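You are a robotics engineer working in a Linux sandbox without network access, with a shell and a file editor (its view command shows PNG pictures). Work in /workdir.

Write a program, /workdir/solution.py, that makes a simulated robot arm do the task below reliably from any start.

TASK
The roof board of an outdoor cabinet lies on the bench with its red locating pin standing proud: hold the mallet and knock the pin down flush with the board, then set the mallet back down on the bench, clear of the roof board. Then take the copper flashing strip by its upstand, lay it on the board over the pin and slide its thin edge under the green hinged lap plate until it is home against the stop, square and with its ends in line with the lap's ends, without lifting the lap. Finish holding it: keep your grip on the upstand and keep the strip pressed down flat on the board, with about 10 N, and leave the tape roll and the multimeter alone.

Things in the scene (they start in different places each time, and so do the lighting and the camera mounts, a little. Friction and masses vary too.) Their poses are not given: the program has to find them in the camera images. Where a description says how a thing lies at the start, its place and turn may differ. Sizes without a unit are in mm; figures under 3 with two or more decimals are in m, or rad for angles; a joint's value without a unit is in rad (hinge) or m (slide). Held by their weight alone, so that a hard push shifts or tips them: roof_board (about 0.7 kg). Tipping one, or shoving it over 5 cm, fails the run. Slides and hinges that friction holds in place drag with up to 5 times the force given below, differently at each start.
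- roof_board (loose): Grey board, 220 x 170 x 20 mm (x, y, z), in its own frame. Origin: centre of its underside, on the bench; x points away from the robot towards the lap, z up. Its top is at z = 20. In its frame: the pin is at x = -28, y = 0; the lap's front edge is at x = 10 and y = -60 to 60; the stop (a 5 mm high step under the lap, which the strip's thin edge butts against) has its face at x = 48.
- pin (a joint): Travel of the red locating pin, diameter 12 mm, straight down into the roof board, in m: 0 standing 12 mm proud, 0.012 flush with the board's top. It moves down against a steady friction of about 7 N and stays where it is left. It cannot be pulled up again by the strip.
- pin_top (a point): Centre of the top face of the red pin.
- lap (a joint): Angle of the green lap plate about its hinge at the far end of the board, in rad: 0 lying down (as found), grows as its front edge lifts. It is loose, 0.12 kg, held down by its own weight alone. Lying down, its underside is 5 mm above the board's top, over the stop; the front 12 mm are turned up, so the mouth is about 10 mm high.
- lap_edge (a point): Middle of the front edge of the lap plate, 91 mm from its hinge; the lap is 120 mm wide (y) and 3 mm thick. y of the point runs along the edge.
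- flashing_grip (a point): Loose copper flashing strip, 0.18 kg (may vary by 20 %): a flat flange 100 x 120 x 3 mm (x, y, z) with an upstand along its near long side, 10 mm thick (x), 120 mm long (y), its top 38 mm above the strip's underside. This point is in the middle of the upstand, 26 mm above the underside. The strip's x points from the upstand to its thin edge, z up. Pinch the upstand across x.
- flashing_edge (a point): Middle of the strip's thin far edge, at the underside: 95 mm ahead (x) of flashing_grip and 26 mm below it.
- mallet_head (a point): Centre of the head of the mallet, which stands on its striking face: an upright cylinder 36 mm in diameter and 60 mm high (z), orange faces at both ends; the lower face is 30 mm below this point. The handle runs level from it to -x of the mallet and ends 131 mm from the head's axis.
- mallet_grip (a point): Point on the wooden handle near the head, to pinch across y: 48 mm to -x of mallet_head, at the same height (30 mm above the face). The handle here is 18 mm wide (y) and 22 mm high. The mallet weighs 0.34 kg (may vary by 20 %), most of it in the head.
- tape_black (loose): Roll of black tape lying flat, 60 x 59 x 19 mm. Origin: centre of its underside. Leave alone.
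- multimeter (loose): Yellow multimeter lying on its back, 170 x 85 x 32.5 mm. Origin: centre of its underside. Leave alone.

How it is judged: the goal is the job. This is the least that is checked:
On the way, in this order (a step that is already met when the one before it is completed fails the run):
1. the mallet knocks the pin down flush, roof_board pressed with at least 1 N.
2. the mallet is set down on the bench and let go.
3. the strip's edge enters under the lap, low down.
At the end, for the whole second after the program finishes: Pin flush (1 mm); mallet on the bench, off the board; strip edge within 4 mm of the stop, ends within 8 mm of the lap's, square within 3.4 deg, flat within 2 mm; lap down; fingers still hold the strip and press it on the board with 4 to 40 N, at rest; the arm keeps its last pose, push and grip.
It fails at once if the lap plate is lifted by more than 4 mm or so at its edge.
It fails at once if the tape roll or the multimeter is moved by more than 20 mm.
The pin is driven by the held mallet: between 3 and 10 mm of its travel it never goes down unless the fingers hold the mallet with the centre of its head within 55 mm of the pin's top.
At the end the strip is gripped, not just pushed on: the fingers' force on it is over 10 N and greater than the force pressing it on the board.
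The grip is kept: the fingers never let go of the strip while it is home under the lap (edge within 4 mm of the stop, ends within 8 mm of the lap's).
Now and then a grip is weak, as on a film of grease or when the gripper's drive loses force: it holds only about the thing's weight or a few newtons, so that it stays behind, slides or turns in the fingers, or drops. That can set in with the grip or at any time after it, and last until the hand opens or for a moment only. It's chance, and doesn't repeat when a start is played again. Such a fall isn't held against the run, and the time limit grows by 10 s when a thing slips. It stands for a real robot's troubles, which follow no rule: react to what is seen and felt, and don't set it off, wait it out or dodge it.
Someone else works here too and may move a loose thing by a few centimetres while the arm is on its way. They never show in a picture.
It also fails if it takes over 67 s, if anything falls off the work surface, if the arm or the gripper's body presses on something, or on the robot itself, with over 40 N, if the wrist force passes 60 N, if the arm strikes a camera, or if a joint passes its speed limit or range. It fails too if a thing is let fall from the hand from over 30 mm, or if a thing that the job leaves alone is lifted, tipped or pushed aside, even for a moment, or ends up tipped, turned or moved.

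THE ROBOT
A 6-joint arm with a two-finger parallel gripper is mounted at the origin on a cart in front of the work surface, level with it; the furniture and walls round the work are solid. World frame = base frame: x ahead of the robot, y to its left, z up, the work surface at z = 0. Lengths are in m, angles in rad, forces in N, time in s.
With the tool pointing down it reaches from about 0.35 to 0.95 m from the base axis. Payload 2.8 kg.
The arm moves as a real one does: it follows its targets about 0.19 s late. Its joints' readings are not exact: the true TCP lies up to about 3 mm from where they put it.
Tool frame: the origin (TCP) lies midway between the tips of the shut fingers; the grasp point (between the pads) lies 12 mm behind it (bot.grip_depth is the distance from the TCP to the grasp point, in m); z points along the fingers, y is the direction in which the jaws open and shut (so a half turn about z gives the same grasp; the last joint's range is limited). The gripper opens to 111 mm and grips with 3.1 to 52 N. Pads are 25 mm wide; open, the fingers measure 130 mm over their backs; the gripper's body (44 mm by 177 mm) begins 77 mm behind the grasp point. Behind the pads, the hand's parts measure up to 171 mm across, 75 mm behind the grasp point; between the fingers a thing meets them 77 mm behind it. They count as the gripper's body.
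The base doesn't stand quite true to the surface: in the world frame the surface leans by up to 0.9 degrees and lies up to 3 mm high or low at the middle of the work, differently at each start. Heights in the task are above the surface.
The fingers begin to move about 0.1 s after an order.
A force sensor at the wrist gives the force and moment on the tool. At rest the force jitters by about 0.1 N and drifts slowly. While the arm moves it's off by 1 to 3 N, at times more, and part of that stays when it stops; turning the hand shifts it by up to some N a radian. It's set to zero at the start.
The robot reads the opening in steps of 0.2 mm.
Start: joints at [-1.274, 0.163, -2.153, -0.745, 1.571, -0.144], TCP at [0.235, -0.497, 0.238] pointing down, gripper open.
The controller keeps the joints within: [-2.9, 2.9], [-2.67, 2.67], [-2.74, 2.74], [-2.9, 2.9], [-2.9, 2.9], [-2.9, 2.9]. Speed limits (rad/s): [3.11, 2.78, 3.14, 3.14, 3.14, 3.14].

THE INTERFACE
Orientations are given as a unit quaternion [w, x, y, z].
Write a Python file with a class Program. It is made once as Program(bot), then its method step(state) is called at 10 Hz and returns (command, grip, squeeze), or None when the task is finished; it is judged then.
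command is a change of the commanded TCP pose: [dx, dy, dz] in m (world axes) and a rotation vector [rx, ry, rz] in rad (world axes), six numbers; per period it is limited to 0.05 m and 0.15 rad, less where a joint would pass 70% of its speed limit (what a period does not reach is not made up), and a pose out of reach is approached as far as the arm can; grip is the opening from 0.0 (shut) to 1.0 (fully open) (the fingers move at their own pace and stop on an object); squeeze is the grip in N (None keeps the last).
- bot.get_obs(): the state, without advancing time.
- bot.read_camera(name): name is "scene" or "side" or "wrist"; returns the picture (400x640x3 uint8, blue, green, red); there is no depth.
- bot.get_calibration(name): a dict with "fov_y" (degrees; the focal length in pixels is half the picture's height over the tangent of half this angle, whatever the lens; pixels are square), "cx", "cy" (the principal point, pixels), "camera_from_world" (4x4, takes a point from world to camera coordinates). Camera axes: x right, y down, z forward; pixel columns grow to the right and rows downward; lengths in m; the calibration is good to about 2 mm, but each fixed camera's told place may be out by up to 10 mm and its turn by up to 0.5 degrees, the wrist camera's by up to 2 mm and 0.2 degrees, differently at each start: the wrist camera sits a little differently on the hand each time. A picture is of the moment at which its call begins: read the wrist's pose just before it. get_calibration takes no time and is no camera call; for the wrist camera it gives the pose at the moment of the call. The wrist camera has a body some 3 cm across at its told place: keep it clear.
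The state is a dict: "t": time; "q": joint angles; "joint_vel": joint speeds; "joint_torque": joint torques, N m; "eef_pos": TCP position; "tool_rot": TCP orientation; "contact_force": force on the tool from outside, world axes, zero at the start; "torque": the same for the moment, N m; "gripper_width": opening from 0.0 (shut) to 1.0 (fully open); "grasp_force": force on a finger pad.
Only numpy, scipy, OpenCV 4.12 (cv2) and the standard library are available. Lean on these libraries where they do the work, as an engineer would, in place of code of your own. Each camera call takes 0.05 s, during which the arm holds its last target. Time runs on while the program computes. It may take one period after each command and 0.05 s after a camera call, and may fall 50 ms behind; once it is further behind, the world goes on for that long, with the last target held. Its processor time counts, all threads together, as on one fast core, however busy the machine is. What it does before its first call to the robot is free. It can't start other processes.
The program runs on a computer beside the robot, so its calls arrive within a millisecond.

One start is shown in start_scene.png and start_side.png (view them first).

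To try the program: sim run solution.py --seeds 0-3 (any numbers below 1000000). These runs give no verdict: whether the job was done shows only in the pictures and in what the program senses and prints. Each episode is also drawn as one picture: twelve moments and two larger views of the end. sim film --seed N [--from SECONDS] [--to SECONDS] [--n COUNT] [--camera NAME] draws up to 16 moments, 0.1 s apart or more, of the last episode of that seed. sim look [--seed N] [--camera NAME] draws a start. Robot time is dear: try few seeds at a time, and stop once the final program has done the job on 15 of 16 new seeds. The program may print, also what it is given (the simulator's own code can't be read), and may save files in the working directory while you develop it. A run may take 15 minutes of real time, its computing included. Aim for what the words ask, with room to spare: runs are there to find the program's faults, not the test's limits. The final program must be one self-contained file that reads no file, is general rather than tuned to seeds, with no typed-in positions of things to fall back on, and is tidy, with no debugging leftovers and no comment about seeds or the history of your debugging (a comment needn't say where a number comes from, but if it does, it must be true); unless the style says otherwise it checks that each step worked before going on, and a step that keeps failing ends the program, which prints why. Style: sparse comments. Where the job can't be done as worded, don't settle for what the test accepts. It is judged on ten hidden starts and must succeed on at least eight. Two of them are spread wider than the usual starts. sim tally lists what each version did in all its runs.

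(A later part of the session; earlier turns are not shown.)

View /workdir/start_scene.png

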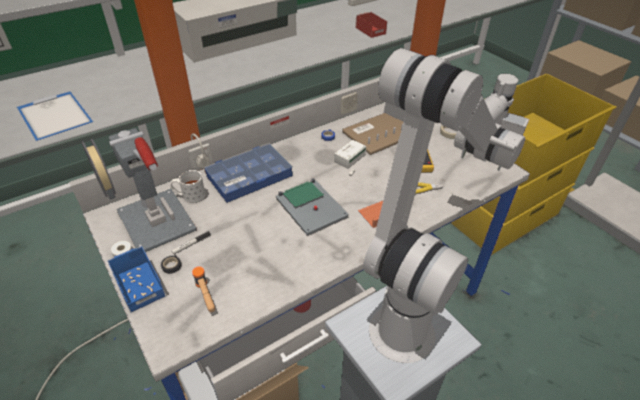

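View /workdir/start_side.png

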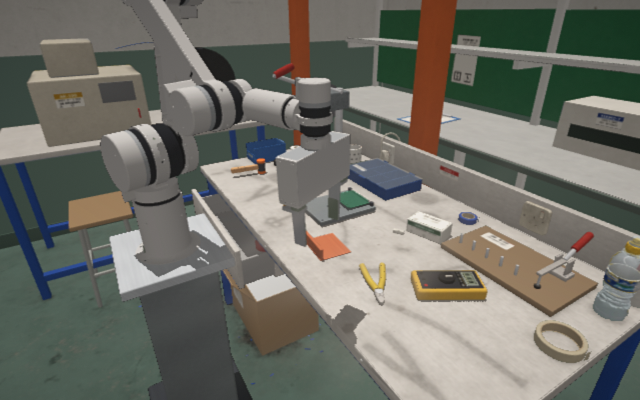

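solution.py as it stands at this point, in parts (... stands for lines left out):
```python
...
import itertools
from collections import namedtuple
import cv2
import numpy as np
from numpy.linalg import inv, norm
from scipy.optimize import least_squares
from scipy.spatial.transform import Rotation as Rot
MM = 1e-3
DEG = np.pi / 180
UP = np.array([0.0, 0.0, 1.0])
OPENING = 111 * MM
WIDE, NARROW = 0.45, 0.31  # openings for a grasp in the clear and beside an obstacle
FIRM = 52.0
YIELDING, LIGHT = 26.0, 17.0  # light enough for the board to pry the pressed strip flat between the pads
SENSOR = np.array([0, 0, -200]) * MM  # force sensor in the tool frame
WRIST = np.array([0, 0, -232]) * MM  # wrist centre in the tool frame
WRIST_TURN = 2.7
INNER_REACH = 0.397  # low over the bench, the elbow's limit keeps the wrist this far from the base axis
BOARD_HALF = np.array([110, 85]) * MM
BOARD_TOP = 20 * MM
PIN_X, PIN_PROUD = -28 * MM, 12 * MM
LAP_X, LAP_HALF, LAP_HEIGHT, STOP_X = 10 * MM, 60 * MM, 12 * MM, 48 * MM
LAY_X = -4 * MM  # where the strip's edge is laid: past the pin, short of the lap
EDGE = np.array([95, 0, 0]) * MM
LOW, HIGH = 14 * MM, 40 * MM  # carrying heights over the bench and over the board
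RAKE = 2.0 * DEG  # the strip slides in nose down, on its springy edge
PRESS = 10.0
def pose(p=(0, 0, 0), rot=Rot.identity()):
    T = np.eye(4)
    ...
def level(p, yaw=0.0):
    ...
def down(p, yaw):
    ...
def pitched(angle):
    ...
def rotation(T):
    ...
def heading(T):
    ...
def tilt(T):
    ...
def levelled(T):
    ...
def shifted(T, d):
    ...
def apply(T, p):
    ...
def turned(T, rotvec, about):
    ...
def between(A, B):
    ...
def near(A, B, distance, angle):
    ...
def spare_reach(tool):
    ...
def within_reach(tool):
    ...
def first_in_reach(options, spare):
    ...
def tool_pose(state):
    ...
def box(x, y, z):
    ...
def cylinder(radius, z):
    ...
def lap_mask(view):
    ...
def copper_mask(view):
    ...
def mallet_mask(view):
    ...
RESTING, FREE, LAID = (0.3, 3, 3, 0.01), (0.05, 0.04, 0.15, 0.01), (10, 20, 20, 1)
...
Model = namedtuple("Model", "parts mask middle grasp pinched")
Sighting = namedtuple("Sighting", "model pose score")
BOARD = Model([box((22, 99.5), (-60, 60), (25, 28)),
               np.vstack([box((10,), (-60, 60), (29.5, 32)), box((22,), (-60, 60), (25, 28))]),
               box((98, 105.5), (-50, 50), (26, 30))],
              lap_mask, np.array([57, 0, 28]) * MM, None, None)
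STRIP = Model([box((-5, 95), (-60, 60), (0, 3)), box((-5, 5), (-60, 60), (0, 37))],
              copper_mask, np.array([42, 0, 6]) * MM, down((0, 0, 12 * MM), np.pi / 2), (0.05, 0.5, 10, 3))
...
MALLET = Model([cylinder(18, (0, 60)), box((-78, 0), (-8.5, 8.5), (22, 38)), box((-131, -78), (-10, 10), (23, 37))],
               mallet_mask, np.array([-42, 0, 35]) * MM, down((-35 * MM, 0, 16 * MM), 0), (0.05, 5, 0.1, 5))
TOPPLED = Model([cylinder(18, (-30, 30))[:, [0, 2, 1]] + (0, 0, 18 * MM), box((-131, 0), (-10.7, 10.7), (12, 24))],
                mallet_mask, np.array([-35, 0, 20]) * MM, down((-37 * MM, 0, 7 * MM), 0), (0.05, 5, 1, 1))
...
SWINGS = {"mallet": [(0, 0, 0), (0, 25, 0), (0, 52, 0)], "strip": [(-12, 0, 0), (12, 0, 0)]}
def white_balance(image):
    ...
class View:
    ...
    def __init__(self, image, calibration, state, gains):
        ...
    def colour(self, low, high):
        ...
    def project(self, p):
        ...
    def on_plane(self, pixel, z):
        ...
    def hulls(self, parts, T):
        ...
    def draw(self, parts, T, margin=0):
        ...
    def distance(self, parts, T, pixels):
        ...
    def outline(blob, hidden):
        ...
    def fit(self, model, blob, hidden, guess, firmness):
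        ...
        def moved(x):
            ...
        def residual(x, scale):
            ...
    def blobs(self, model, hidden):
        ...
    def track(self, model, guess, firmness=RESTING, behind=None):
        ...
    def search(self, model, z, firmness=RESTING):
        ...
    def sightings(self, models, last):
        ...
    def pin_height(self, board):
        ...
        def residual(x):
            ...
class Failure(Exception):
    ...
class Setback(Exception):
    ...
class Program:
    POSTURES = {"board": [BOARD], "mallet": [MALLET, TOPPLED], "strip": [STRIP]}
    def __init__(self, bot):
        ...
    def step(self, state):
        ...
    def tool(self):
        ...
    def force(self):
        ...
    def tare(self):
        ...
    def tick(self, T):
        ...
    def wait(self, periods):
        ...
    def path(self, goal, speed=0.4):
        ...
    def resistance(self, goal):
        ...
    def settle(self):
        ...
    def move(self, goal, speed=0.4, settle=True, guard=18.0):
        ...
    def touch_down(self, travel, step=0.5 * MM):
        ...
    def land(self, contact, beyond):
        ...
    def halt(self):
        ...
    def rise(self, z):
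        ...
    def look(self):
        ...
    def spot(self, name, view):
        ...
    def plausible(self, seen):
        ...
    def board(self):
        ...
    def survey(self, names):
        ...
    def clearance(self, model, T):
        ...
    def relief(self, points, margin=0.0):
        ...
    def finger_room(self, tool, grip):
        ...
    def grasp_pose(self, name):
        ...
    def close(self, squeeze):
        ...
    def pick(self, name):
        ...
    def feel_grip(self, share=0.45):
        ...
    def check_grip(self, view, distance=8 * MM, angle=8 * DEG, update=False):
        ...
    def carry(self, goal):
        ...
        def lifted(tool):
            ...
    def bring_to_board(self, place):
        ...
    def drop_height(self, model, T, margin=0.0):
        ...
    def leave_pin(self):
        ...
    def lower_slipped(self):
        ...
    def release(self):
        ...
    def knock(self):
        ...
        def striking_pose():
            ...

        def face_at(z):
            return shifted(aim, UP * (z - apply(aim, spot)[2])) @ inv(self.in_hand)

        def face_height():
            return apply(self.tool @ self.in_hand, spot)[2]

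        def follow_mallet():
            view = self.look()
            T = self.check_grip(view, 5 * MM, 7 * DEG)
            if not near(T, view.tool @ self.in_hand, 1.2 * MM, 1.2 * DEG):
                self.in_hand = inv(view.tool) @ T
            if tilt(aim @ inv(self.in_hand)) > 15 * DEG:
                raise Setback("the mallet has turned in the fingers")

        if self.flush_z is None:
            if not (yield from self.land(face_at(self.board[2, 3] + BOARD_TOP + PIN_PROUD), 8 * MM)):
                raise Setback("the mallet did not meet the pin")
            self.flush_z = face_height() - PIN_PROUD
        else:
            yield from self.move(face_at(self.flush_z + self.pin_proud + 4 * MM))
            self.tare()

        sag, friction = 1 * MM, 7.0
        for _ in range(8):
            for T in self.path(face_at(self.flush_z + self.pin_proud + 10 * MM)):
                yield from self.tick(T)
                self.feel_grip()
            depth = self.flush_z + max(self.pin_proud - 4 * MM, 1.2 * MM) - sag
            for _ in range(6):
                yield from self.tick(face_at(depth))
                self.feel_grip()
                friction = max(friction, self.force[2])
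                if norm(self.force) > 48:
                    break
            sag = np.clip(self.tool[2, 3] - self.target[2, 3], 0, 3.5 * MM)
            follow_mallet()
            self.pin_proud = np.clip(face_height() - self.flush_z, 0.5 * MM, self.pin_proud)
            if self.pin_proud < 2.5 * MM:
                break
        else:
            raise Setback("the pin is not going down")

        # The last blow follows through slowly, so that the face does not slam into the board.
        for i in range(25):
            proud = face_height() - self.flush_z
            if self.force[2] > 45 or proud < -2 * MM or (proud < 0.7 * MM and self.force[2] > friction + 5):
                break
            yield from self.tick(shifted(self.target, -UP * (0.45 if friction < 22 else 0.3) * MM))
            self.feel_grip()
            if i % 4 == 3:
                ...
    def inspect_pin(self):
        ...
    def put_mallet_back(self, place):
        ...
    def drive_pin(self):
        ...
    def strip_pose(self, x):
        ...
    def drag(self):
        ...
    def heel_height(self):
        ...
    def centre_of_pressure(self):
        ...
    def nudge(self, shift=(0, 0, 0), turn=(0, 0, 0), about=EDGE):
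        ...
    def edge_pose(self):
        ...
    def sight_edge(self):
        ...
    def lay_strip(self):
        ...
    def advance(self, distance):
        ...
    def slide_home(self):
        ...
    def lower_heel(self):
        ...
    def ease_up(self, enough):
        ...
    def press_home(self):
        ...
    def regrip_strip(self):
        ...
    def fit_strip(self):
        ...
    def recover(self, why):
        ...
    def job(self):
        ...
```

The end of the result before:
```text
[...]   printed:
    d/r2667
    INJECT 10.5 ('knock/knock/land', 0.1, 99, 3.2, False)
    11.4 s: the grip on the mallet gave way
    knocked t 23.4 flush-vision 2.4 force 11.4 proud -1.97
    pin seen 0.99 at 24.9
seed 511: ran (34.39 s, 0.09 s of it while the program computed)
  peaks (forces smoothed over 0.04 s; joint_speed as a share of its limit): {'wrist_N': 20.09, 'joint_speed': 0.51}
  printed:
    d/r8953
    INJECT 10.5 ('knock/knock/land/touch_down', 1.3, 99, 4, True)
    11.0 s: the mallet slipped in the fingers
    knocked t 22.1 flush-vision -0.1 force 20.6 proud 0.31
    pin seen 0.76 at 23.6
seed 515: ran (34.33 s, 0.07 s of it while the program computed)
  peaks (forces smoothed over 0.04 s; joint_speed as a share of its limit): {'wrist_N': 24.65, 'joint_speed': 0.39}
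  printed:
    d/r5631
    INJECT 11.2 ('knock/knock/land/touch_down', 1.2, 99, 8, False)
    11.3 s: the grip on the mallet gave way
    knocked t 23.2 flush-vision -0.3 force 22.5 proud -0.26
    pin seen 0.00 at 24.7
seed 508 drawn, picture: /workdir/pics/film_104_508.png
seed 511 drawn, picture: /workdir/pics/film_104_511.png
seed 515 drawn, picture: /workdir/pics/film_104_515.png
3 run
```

```bash
cd /workdir && sim film --seed 508 --from 10.4 --to 17 --n 16 --camera wrist; cp $(ls -t pics/part_*_508.png | head -1) a.png; awk '$1+0>=10.4 && $1+0<=24 {p=1} $1+0>24{p=0} p' d/r2667/log.txt | sed -E 's/M \[[^]]*\]//' | cut -c1-170 | grep -v "pick/\|carry"
```

View /workdir/a.png

```text
picture: /workdir/pics/part_8_508.png
10.50 drive_pin/knock/knock/land/move cmd [531.75  75.34  49.36] err [ 0.43 -2.07  6.15] F [-0.26  0.03  0.46]  g 52 17.7 proud 12.00
10.60 drive_pin/knock/knock/land/move cmd [531.75  75.34  49.36] err [ 0.   -2.08  4.58] F [0.23 0.15 4.72]  g 3 17.9 proud 12.00
10.70 drive_pin/knock/knock/land/move cmd [531.75  75.34  49.36] err [-0.76 -2.07  1.55] F [-1.35 -0.02  3.9 ]  g 3 17.9 proud 12.00
10.80 drive_pin/knock/knock/land/move cmd [531.75  75.34  49.36] err [-0.66 -2.07 -0.18] F [-1.64  0.1   4.56]  g 3 17.9 proud 12.00
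10.90 drive_pin/knock/knock/land/touch_down cmd [531.75  75.34  48.86] err [-0.4  -2.08  0.09] F [0. 0. 0.]  g 3 17.9 proud 12.00
11.00 drive_pin/knock/knock/land/touch_down cmd [531.75  75.34  48.36] err [-0.2  -2.1   0.82] F [-0.07 -0.02 -0.85]  g 3 17.9 proud 12.00
11.10 drive_pin/knock/knock/land/touch_down cmd [531.75  75.34  47.86] err [ 0.24 -2.1   1.75] F [-0.13 -0.45 -0.57]  g 3 17.9 proud 12.00
11.20 drive_pin/knock/knock/land/touch_down cmd [531.75  75.34  47.36] err [ 0.53 -2.11  2.29] F [-0.21  0.27  0.24]  g 3 17.9 proud 12.00
11.30 drive_pin/knock/knock cmd [531.75  75.34  50.35] err [ 0.62 -1.92 -1.11] F [-0.46 -0.73  1.98]  g 3 17.9 proud 12.00
11.40 drive_pin/recover/halt cmd [531.89  74.7   49.42] err [ 0.13 -0.64 -0.92] F [-0.02 -1.01  0.9 ]  g 3 17.9
11.50 drive_pin/recover/halt cmd [531.89  74.7   49.42] err [ 0.1  -0.26 -0.94] F [ 0.25 -1.15  1.31]  g 3 17.9
11.60 drive_pin/recover/halt cmd [531.89  74.7   49.42] err [ 0.09 -0.2  -0.94] F [ 0.27 -1.21  1.  ]  g 3 17.9
11.70 drive_pin/recover/halt cmd [531.89  74.7   49.42] err [ 0.05 -0.19 -0.96] F [ 0.09 -0.95  1.24]  g 3 17.9
11.80 drive_pin/recover/halt cmd [531.89  74.7   49.42] err [ 0.09 -0.19 -0.94] F [ 0.28 -0.91  1.16]  g 3 17.9
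11.90 drive_pin/recover/leave_pin/move cmd [530.3   74.77  49.04] err [ 1.89 -0.27 -0.05] F [ 0.4  -0.42 -2.15]  g 3 17.9
12.00 drive_pin/recover/leave_pin/move cmd [525.    75.52  49.18] err [ 7.61 -0.97  0.74] F [ 0.05 -0.31 -1.68]  g 3 17.9
12.10 drive_pin/recover/leave_pin/move cmd [517.34  76.61  49.38] err [15.67 -2.08  1.4 ] F [ 0.48  0.05 -1.9 ]  g 3 17.9
12.20 drive_pin/recover/leave_pin/move cmd [508.84  77.81  49.61] err [20.6  -3.26  0.43] F [0.65 0.72 1.47]  g 3 17.9
12.30 drive_pin/recover/leave_pin/move cmd [501.18  78.9   49.81] err [21.51 -3.57  0.12] F [ 0.46 -0.42  0.91]  g 3 17.9
12.40 drive_pin/recover/leave_pin/move cmd [495.88  79.65  49.94] err [18.95 -2.97  0.25] F [ 0.29 -2.13  0.04]  g 3 17.9
12.50 drive_pin/recover/leave_pin/move cmd [493.98  79.92  49.99] err [12.7  -2.01  0.27] F [ 0.35 -0.56 -2.04]  g 3 17.9
12.60 drive_pin/recover/leave_pin/move cmd [493.98  79.92  48.72] err [ 6.07 -1.05  1.67] F [ 0.19  0.83 -2.15]  g 3 17.9
12.70 drive_pin/recover/leave_pin/move cmd [493.98  79.92  45.4 ] err [ 2.25 -0.45  5.31] F [ 0.56  0.24 -1.75]  g 3 17.9
12.80 drive_pin/recover/leave_pin/move cmd [493.98  79.92  41.29] err [ 1.08 -0.22  9.83] F [ 0.3  -0.2  -1.91]  g 3 17.9
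12.90 drive_pin/recover/leave_pin/move cmd [493.98  79.92  37.97] err [ 2.26 -0.2  14.29] F [ 0.31  0.21 -0.33]  g 3 17.9
13.00 drive_pin/recover/leave_pin/move cmd [493.98  79.92  36.7 ] err [ 2.36 -0.18 12.81] F [-1.28 -0.03  1.35]  g 3 17.9
13.10 drive_pin/recover/leave_pin/move cmd [493.98  79.92  36.7 ] err [ 0.45 -0.17  6.68] F [0.43 0.11 0.56]  g 3 17.9
13.20 drive_pin/recover/leave_pin/move cmd [493.98  79.92  36.7 ] err [-1.18 -0.19  1.89] F [-0.46  0.46  0.6 ]  g 3 17.9
13.30 drive_pin/recover/leave_pin/move cmd [493.98  79.92  36.7 ] err [-1.55 -0.16  0.4 ] F [-0.44 -0.08  0.6 ]  g 3 17.9
13.40 drive_pin/recover/release cmd [493.98  79.92  36.7 ] err [-1.37 -0.17  0.49] F [0. 0. 0.]  g 3 17.9
13.55 drive_pin/recover/release cmd [493.98  79.92  36.7 ] err [-1.22 -0.2   0.64] F [-0.14 -0.11 -0.75]  g 52 17.7
13.65 drive_pin/recover/release cmd [493.98  79.92  36.7 ] err [-0.93 -0.18  0.91] F [-0.26  0.29  1.95]  g 0 25.4
13.75 drive_pin/recover/release cmd [493.98  79.92  36.7 ] err [-0.88 -0.2   0.95] F [-0.08  0.17  2.02]  g 0 37.1
   SPOT mallet True 0.95 [527.57  72.38  18.34] [ 0.05  0.02 -7.9 ] 
   SPOT mallet True 0.95 [527.17  72.71  17.4 ] [ 0.07  0.1  -8.07] 
   HELD 0.94 [ 0.42 -1.71 -0.27] [0.05 0.17 0.06] world [527.34  70.93  17.13] [ 0.11  0.27 -8.04]
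   HELD 0.95 [-0.03  0.09 -0.09] [0.04 0.02 0.05] world [528.15  70.98  32.14] [ 0.18  0.08 -7.99]
   HELD 0.95 [-0.04  0.1  -0.31] [0.02 0.01 0.05] world [531.11  71.09  34.54] [ 0.13  0.57 -7.94]
   HELD 0.95 [-0.03  0.09 -0.28] [0.02 0.09 0.06] world [563.89  69.98  40.51] [ 0.08 -0.58 -7.94]
   HELD 0.95 [-0.03  0.09 -0.28] [0.02 0.1  0.06] world [566.4   69.87  38.17] [ 0.03 -0.4  -7.94]
   SPOT board True 0.99 [586.96  65.79  -1.71] [ 0.    0.02 -8.07] 
19.05 drive_pin/knock/knock/move cmd [533.13  75.07  52.99] err [-0.75  1.18  1.47] F [-0.82 -0.08 -0.75]  g 52 17.7 proud 12.00
19.20 drive_pin/knock/knock/move cmd [533.13  75.07  52.99] err [0.11 1.14 1.62] F [-0.13 -0.1   0.08]  g 52 17.7 proud 12.00
19.30 drive_pin/knock/knock/move cmd [533.13  75.07  52.99] err [-0.08  1.08  0.81] F [-0.32  0.03 -0.66]  g 52 17.7 proud 12.00
19.40 drive_pin/knock/knock/move cmd [533.13  75.07  52.99] err [-0.87  1.02 -0.88] F [ 0.08 -0.04 -0.11]  g 52 17.7 proud 12.00
19.50 drive_pin/knock/knock cmd [533.13  75.07  55.99] err [-1.14  0.5  -4.64] F [0. 0. 0.]  g 52 17.7 proud 12.00
19.60 drive_pin/knock/knock cmd [533.13  75.07  58.99] err [-0.41  0.06 -7.05] F [ 0.19 -0.05 -0.19]  g 52 17.7 proud 12.00
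19.70 drive_pin/knock/knock cmd [533.13  75.07  43.99] err [-0.42 -0.03  7.96] F [ 0.1   0.03 -0.58]  g 52 17.7 proud 12.00
19.80 drive_pin/knock/knock cmd [533.13  75.07  43.99] err [ 0.38 -0.04  9.65] F [-0.06  0.14  0.38]  g 52 17.7 proud 12.00
19.90 drive_pin/knock/knock cmd [533.13  75.07  43.99] err [ 0.92 -0.08  9.06] F [-0.25  0.51 -0.3 ]  g 52 17.7 proud 12.00
20.00 drive_pin/knock/knock cmd [533.13  75.07  43.99] err [ 1.5  -0.05  4.85] F [ 0.31  0.49 -1.07]  g 52 17.7 proud 12.00
20.10 drive_pin/knock/knock cmd [533.13  75.07  43.99] err [ 0.51 -0.02  0.76] F [-2.76  0.58 10.95]  g 52 17.7 proud 12.00
20.20 drive_pin/knock/knock cmd [533.13  75.07  43.99] err [ 0.99 -0.05  0.7 ] F [-2.78  0.03  8.62]  g 52 17.7 proud 12.00
   HELD 0.95 [ 0.21 -0.08  0.55] [ 0.05 -0.52  0.03] world [568.34  68.44  29.09] [ 0.06 -1.12 -8.02]
20.30 drive_pin/knock/knock cmd [533.13  75.07  46.68] err [ 0.96 -0.06 -1.97] F [-2.2  -0.09  7.45]  g 52 17.7 proud 7.77
20.45 drive_pin/knock/knock cmd [533.13  75.07  52.07] err [ 0.96 -0.12 -7.39] F [-2.13  0.88  7.16]  g 52 17.7 proud 7.77
20.55 drive_pin/knock/knock cmd [533.13  75.07  54.76] err [  1.    -0.09 -10.04] F [-2.15  0.55  6.75]  g 52 17.7 proud 7.77
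20.65 drive_pin/knock/knock cmd [533.13  75.07  40.04] err [ 0.22 -0.1   5.48] F [-0.56  0.11 -0.9 ]  g 52 17.7 proud 7.77
20.75 drive_pin/knock/knock cmd [533.13  75.07  40.04] err [ 1.26 -0.14 10.23] F [ 1.41 -0.27  0.49]  g 52 17.7 proud 7.77
20.85 drive_pin/knock/knock cmd [533.13  75.07  40.04] err [ 1.51 -0.09  9.88] F [-0.44 -0.59 -0.6 ]  g 52 17.7 proud 7.77
20.95 drive_pin/knock/knock cmd [533.13  75.07  40.04] err [ 1.09 -0.12  5.05] F [ 0.9  -0.87 -0.42]  g 52 17.7 proud 7.77
21.05 drive_pin/knock/knock cmd [533.13  75.07  40.04] err [ 0.99 -0.1   1.65] F [-1.8   0.44 11.34]  g 52 17.7 proud 7.77
21.15 drive_pin/knock/knock cmd [533.13  75.07  40.04] err [ 1.03 -0.07  1.  ] F [-3.25  0.51 11.06]  g 52 17.7 proud 7.77
   HELD 0.95 [ 0.14 -0.09  0.45] [ 0.04 -0.46  0.03] world [568.38  68.42  25.33] [ 0.05 -1.07 -8.02]
21.25 drive_pin/knock/knock cmd [533.13  75.07  42.8 ] err [ 1.06 -0.08 -1.75] F [-3.33  0.45 10.23]  g 52 17.7 proud 4.10
21.40 drive_pin/knock/knock cmd [533.13  75.07  48.33] err [ 1.06 -0.12 -7.27] F [-3.52  0.12  9.69]  g 52 17.7 proud 4.10
21.50 drive_pin/knock/knock cmd [533.13  75.07  51.09] err [  1.04  -0.11 -10.04] F [-3.53  0.22  9.38]  g 52 17.7 proud 4.10
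21.60 drive_pin/knock/knock cmd [533.13  75.07  37.18] err [ 0.52 -0.09  4.8 ] F [-0.41 -0.29 -1.09]  g 52 17.7 proud 4.10
21.70 drive_pin/knock/knock cmd [533.13  75.07  37.18] err [ 1.4  -0.09  9.29] F [-0.29 -0.12  0.67]  g 52 17.7 proud 4.10
21.80 drive_pin/knock/knock cmd [533.13  75.07  37.18] err [ 1.65 -0.12  9.18] F [-0.58 -0.75 -0.25]  g 52 17.7 proud 4.10
21.90 drive_pin/knock/knock cmd [533.13  75.07  37.18] err [ 1.31 -0.13  4.95] F [ 1.66 -0.08  0.33]  g 52 17.7 proud 4.10
22.00 drive_pin/knock/knock cmd [533.13  75.07  37.18] err [ 0.87 -0.11  1.67] F [-0.08  1.31 10.81]  g 52 17.7 proud 4.10
22.10 drive_pin/knock/knock cmd [533.13  75.07  37.18] err [ 0.93 -0.13  1.14] F [-0.63  0.66 11.12]  g 52 17.7 proud 4.10
   HELD 0.95 [ 0.18 -0.05  0.43] [ 0.05 -0.52  0.03] world [568.31  68.4   22.63] [ 0.06 -1.15 -8.06]
22.20 drive_pin/knock/knock cmd [533.13  75.07  36.73] err [ 0.95 -0.11  1.62] F [-0.67  0.55 10.26]  g 52 17.7 proud 1.42
22.35 drive_pin/knock/knock cmd [533.13  75.07  36.28] err [ 0.92 -0.09  2.03] F [-0.98  0.53  9.82]  g 52 17.7 proud 1.42
22.45 drive_pin/knock/knock cmd [533.13  75.07  35.83] err [ 0.93 -0.09  2.51] F [-1.43  0.23  8.42]  g 52 17.7 proud 1.42
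22.55 drive_pin/knock/knock cmd [533.13  75.07  35.38] err [ 1.01 -0.1   2.73] F [-2.92  0.44 11.26]  g 52 17.7 proud 1.42
   HELD 0.95 [ 0.16 -0.09  0.48] [ 0.04 -0.47  0.03] world [568.3   68.39  21.95] [ 0.05 -1.13 -8.06]
22.65 drive_pin/knock/knock cmd [533.13  75.07  34.93] err [ 0.96 -0.08  2.67] F [-2.17  0.56 11.6 ]  g 52 17.7 proud 1.42
22.80 drive_pin/knock/knock cmd [533.13  75.07  34.48] err [ 0.89 -0.1   2.48] F [-0.87  0.77 11.19]  g 52 17.7 proud 1.42
22.90 drive_pin/knock/knock cmd [533.13  75.07  34.03] err [ 0.88 -0.08  2.67] F [-0.86  1.08 11.28]  g 52 17.7 proud 1.42
23.00 drive_pin/knock/knock cmd [533.13  75.07  33.58] err [ 0.9  -0.12  2.75] F [-0.47  1.01 11.55]  g 52 17.7 proud 1.42
   HELD 0.95 [ 0.28 -0.06  0.8 ] [ 0.04 -0.51  0.04] world [568.36  68.38  20.63] [ 0.06 -1.2  -8.05]
23.10 drive_pin/knock/knock cmd [533.13  75.07  33.13] err [ 0.9  -0.11  2.81] F [ 0.34  1.21 11.57]  g 52 17.7 proud 1.42
23.25 drive_pin/knock/knock cmd [533.13  75.07  32.68] err [ 0.93 -0.06  2.45] F [-1.14  0.87 11.29]  g 52 17.7 proud 1.42
   HELD 0.95 [ 0.06 -0.16  0.46] [0.03 0.09 0.05] world [566.95  68.36  19.64] [-0.   -0.24 -8.04]
   HELD 0.95 [-0.02  0.01  0.04] [ 0.02 -0.1   0.05] world [570.6   66.88  40.56] [ 0.07 -1.08 -8.07]
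```

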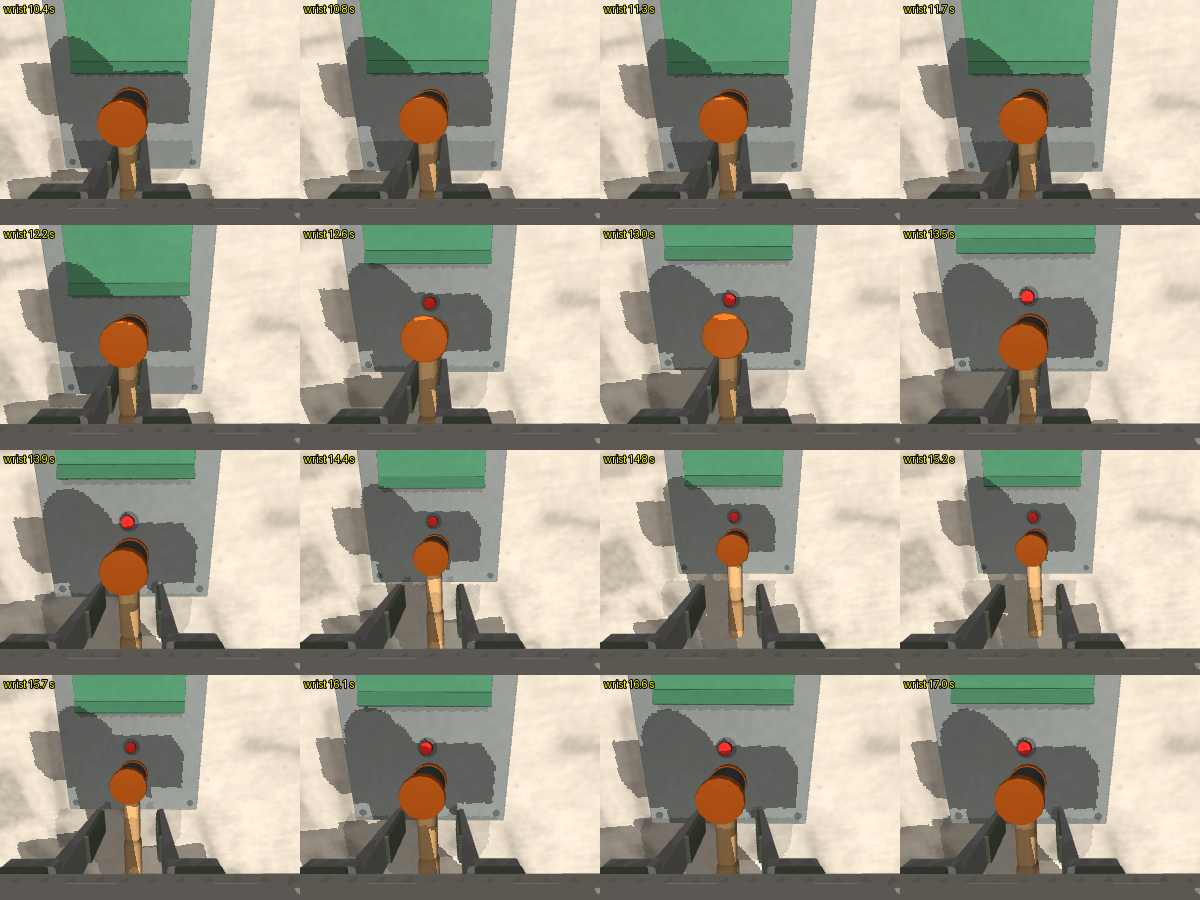

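```bash
cd /workdir && python3 - <<'E'
s=open('solution.py').read()
def rep(a,b):
    global s
    assert s.count(a)==1,a
    s=s.replace(a,b)
rep('''            self.flush_z = face_height() - PIN_PROUD
''','''            follow_mallet()
            self.flush_z = face_height() - PIN_PROUD
''')
rep("for i in range(25):","for i in range(30):")
rep("proud < -2 * MM or","proud < -4 * MM or")
open('solution.py','w').write(s)
E
python3 -m pyflakes solution.py; cp solution.py v70.py; sim run solution.py --seeds 600-607 > o600.txt 2>&1; grep -v drawn o600.txt
```

```text
seed 600: ran (38.03 s, 0.08 s of it while the program computed)
  peaks (forces smoothed over 0.04 s; joint_speed as a share of its limit): {'wrist_N': 19.93, 'joint_speed': 0.54}
  printed:
    Done: strip 1.6 mm from the stop, 0.3 mm off line, 0.1 deg off square, pressed with 10.0 N
seed 601: ran (42.1 s)
  peaks (forces smoothed over 0.04 s; joint_speed as a share of its limit): {'wrist_N': 18.47, 'joint_speed': 0.37}
  printed:
    7.1 s: the grip on the mallet gave way
    Done: strip -0.3 mm from the stop, -0.1 mm off line, -0.0 deg off square, pressed with 10.1 N
seed 602: ran (37.85 s)
  peaks (forces smoothed over 0.04 s; joint_speed as a share of its limit): {'wrist_N': 17.03, 'joint_speed': 0.39}
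  printed:
    Done: strip 0.2 mm from the stop, -0.1 mm off line, 0.0 deg off square, pressed with 10.6 N
seed 603: ran (38.75 s)
  peaks (forces smoothed over 0.04 s; joint_speed as a share of its limit): {'wrist_N': 29.55, 'joint_speed': 0.58}
  printed:
    Done: strip 1.6 mm from the stop, 0.1 mm off line, 0.2 deg off square, pressed with 11.0 N
seed 604: ran (52.0 s)
  peaks (forces smoothed over 0.04 s; joint_speed as a share of its limit): {'wrist_N': 24.41, 'joint_speed': 0.63}; upsets: ['mallet was moved 19 mm at 3.8 s']
  printed:
    40.8 s: the fingers slid down the upstand
    Done: strip 1.4 mm from the stop, -5.0 mm off line, 0.0 deg off square, pressed with 9.9 N
seed 605: ran (37.73 s, 0.08 s of it while the program computed)
  peaks (forces smoothed over 0.04 s; joint_speed as a share of its limit): {'wrist_N': 17.08, 'joint_speed': 0.4}
  printed:
    Done: strip 1.5 mm from the stop, -0.4 mm off line, -0.4 deg off square, pressed with 10.3 N
seed 606: ran (44.7 s)
  peaks (forces smoothed over 0.04 s; joint_speed as a share of its limit): {'wrist_N': 19.34, 'joint_speed': 0.36}; upsets: ['mallet was moved 31 mm at 3.5 s']
  printed:
    8.2 s: the grip on the mallet gave way
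    Done: strip 0.4 mm from the stop, 0.0 mm off line, 0.0 deg off square, pressed with 10.1 N
seed 607: ran (39.15 s)
  peaks (forces smoothed over 0.04 s; joint_speed as a share of its limit): {'wrist_N': 19.59, 'joint_speed': 0.34}; upsets: ['mallet was moved 21 mm at 3.7 s']
  printed:
    Done: strip 0.7 mm from the stop, -0.3 mm off line, -0.1 deg off square, pressed with 10.0 N
8 run
```

```bash
cd /workdir && sim run solution.py --seeds 608-615 > o608.txt 2>&1; grep -v drawn o608.txt; sim film --seed 604 --from 40 --to 52 --n 16 --camera wrist; cp $(ls -t pics/part_*_604.png | head -1) a.png
```

View /workdir/a.png

```text
seed 608: ran (49.35 s)
  peaks (forces smoothed over 0.04 s; joint_speed as a share of its limit): {'wrist_N': 16.19, 'joint_speed': 0.39}; upsets: ['mallet was moved 16 mm at 3.4 s']
  printed:
    39.3 s: the fingers slid down the upstand
    Done: strip 0.5 mm from the stop, 0.0 mm off line, 0.3 deg off square, pressed with 10.0 N
seed 609: ran (39.05 s)
  peaks (forces smoothed over 0.04 s; joint_speed as a share of its limit): {'wrist_N': 12.42, 'joint_speed': 0.54}; upsets: ['mallet was moved 28 mm at 3.5 s']
  printed:
    Done: strip -0.2 mm from the stop, -0.0 mm off line, -0.1 deg off square, pressed with 9.9 N
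seed 610: ran (39.85 s)
  peaks (forces smoothed over 0.04 s; joint_speed as a share of its limit): {'wrist_N': 20.81, 'joint_speed': 0.35}
  printed:
    Done: strip -0.3 mm from the stop, -0.8 mm off line, -0.0 deg off square, pressed with 8.7 N
seed 611: ran (39.3 s)
  peaks (forces smoothed over 0.04 s; joint_speed as a share of its limit): {'wrist_N': 22.56, 'joint_speed': 0.33}
  printed:
    Done: strip -0.3 mm from the stop, -0.9 mm off line, -0.0 deg off square, pressed with 13.2 N
seed 612: ran (36.95 s)
  peaks (forces smoothed over 0.04 s; joint_speed as a share of its limit): {'wrist_N': 18.92, 'joint_speed': 0.53}
  printed:
    Done: strip -0.1 mm from the stop, -0.2 mm off line, -0.1 deg off square, pressed with 9.4 N
seed 613: ran (38.8 s)
  peaks (forces smoothed over 0.04 s; joint_speed as a share of its limit): {'wrist_N': 18.81, 'joint_speed': 0.6}
  printed:
    Done: strip 0.6 mm from the stop, -0.4 mm off line, -0.0 deg off square, pressed with 10.1 N
seed 614: ran (47.65 s)
  peaks (forces smoothed over 0.04 s; joint_speed as a share of its limit): {'wrist_N': 20.6, 'joint_speed': 0.61}
  printed:
    26.3 s: the grip on the strip gave way
    30.8 s: the grip on the strip gave way
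    Done: strip 0.8 mm from the stop, 0.1 mm off line, -0.0 deg off square, pressed with 8.1 N
seed 615: ran (43.78 s, 0.08 s of it while the program computed)
  peaks (forces smoothed over 0.04 s; joint_speed as a share of its limit): {'wrist_N': 17.25, 'joint_speed': 0.43}; upsets: ['mallet was moved 25 mm at 3.5 s']
  printed:
    25.4 s: the grip on the strip gave way
    Done: strip 0.0 mm from the stop, -0.4 mm off line, -0.1 deg off square, pressed with 10.7 N
8 run
picture: /workdir/pics/part_9_604.png
```

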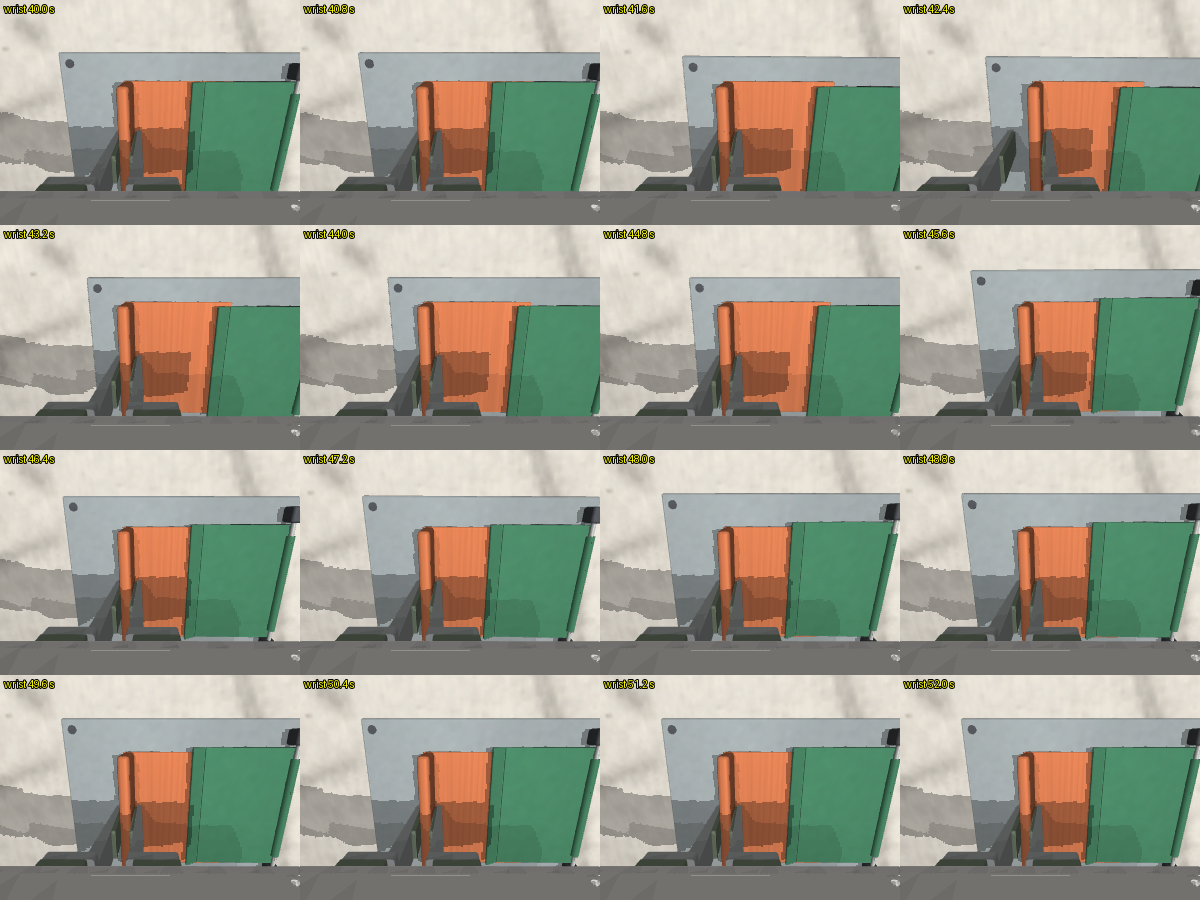

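```bash
cd /workdir && python3 -c "
import cv2,numpy as np,glob
t=[cv2.resize(cv2.imread(glob.glob('pics/film_*_%d.png'%i)[0])[675:],(800,300)) for i in range(600,616)]
for k,n in((0,'a'),(8,'b')): cv2.imwrite(n+'.png',np.vstack([np.hstack(t[k+i:k+i+2]) for i in range(0,8,2)]))"; sim tally | tail -4; cmp solution.py v70.py && python3 -m pyflakes solution.py; grep -n -i "seed\|open(\|debug" solution.py
```

View /workdir/a.png

View /workdir/b.png

```text
version 32, run.py: 1 runs, on seeds 508; peak wrist force 10 N, highest fall 0 mm, largest shift of a thing to be left alone 0 mm
version 33, run.py: 1 runs, on seeds 508; peak wrist force 21 N, highest fall 0 mm, largest shift of a thing to be left alone 0 mm
version 34, run.py: 3 runs, on seeds 508,511,515; peak wrist force 25 N, highest fall 0 mm, largest shift of a thing to be left alone 0 mm
version 35, solution.py as it stands: 16 runs, on seeds 600-615; peak wrist force 30 N, highest fall 1 mm, largest shift of a thing to be left alone 0 mm
```

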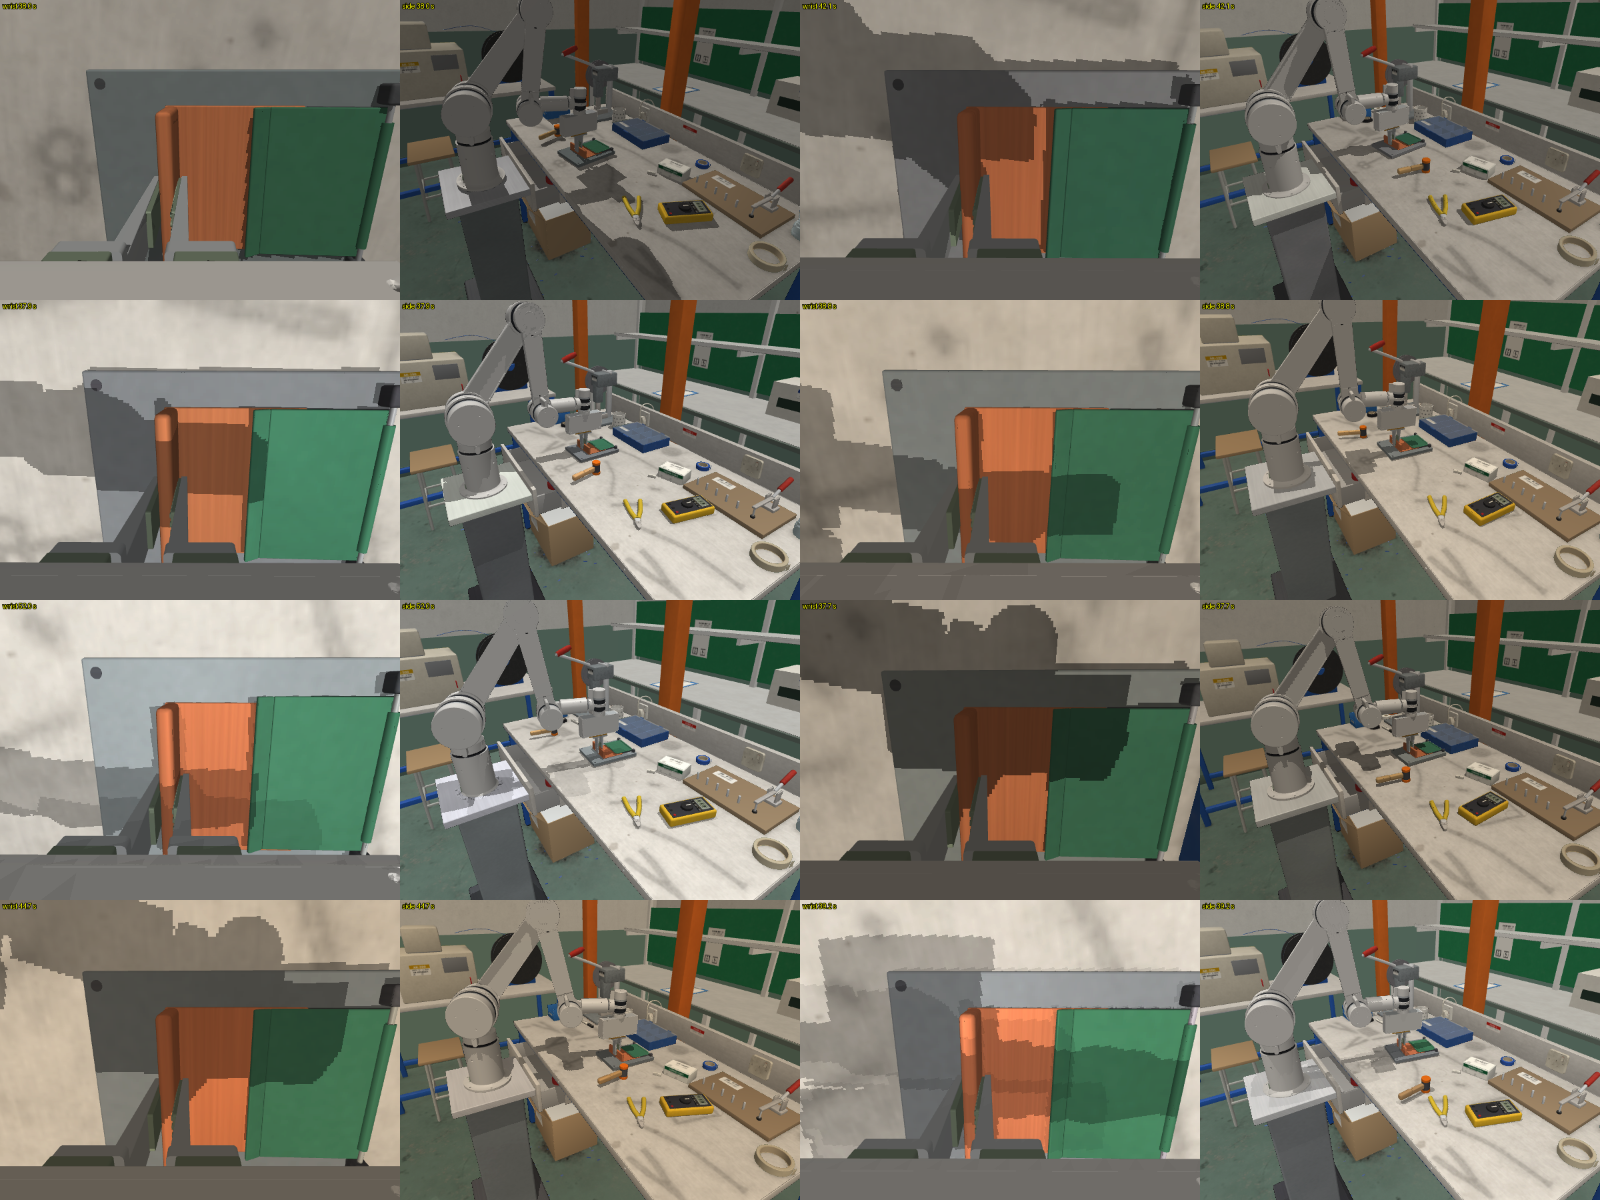

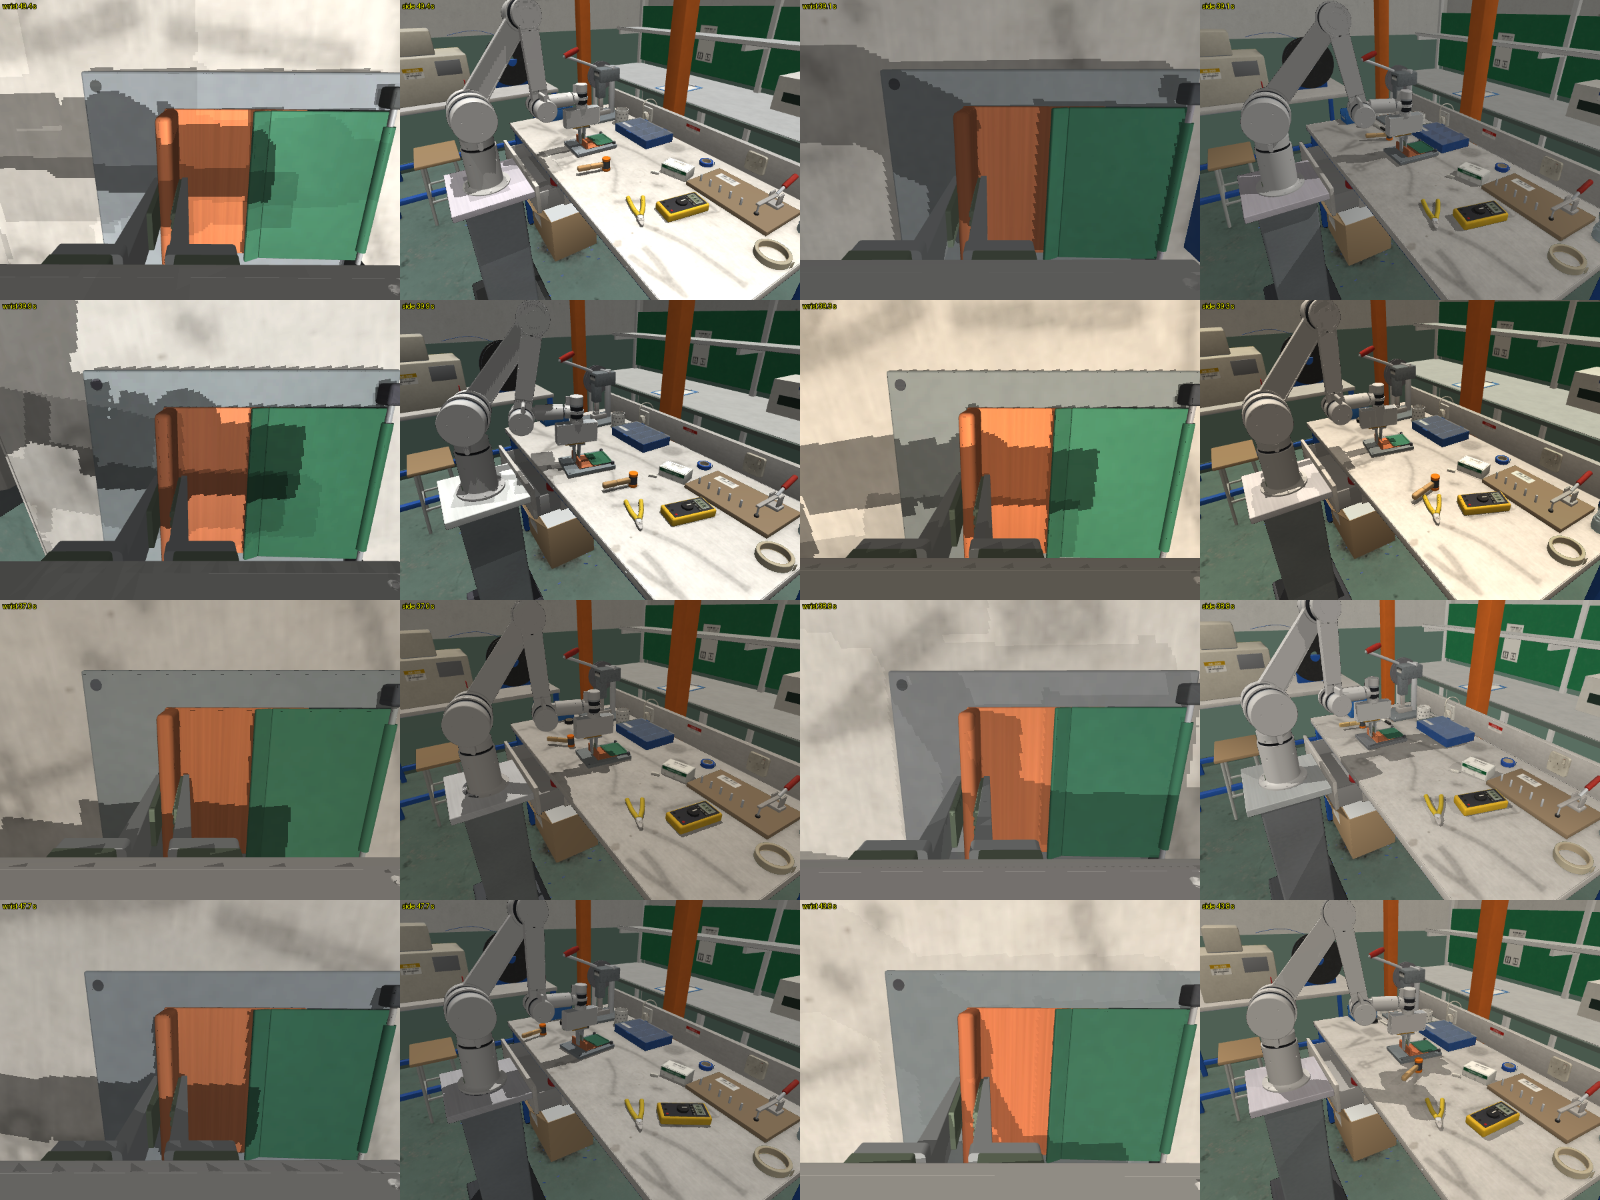

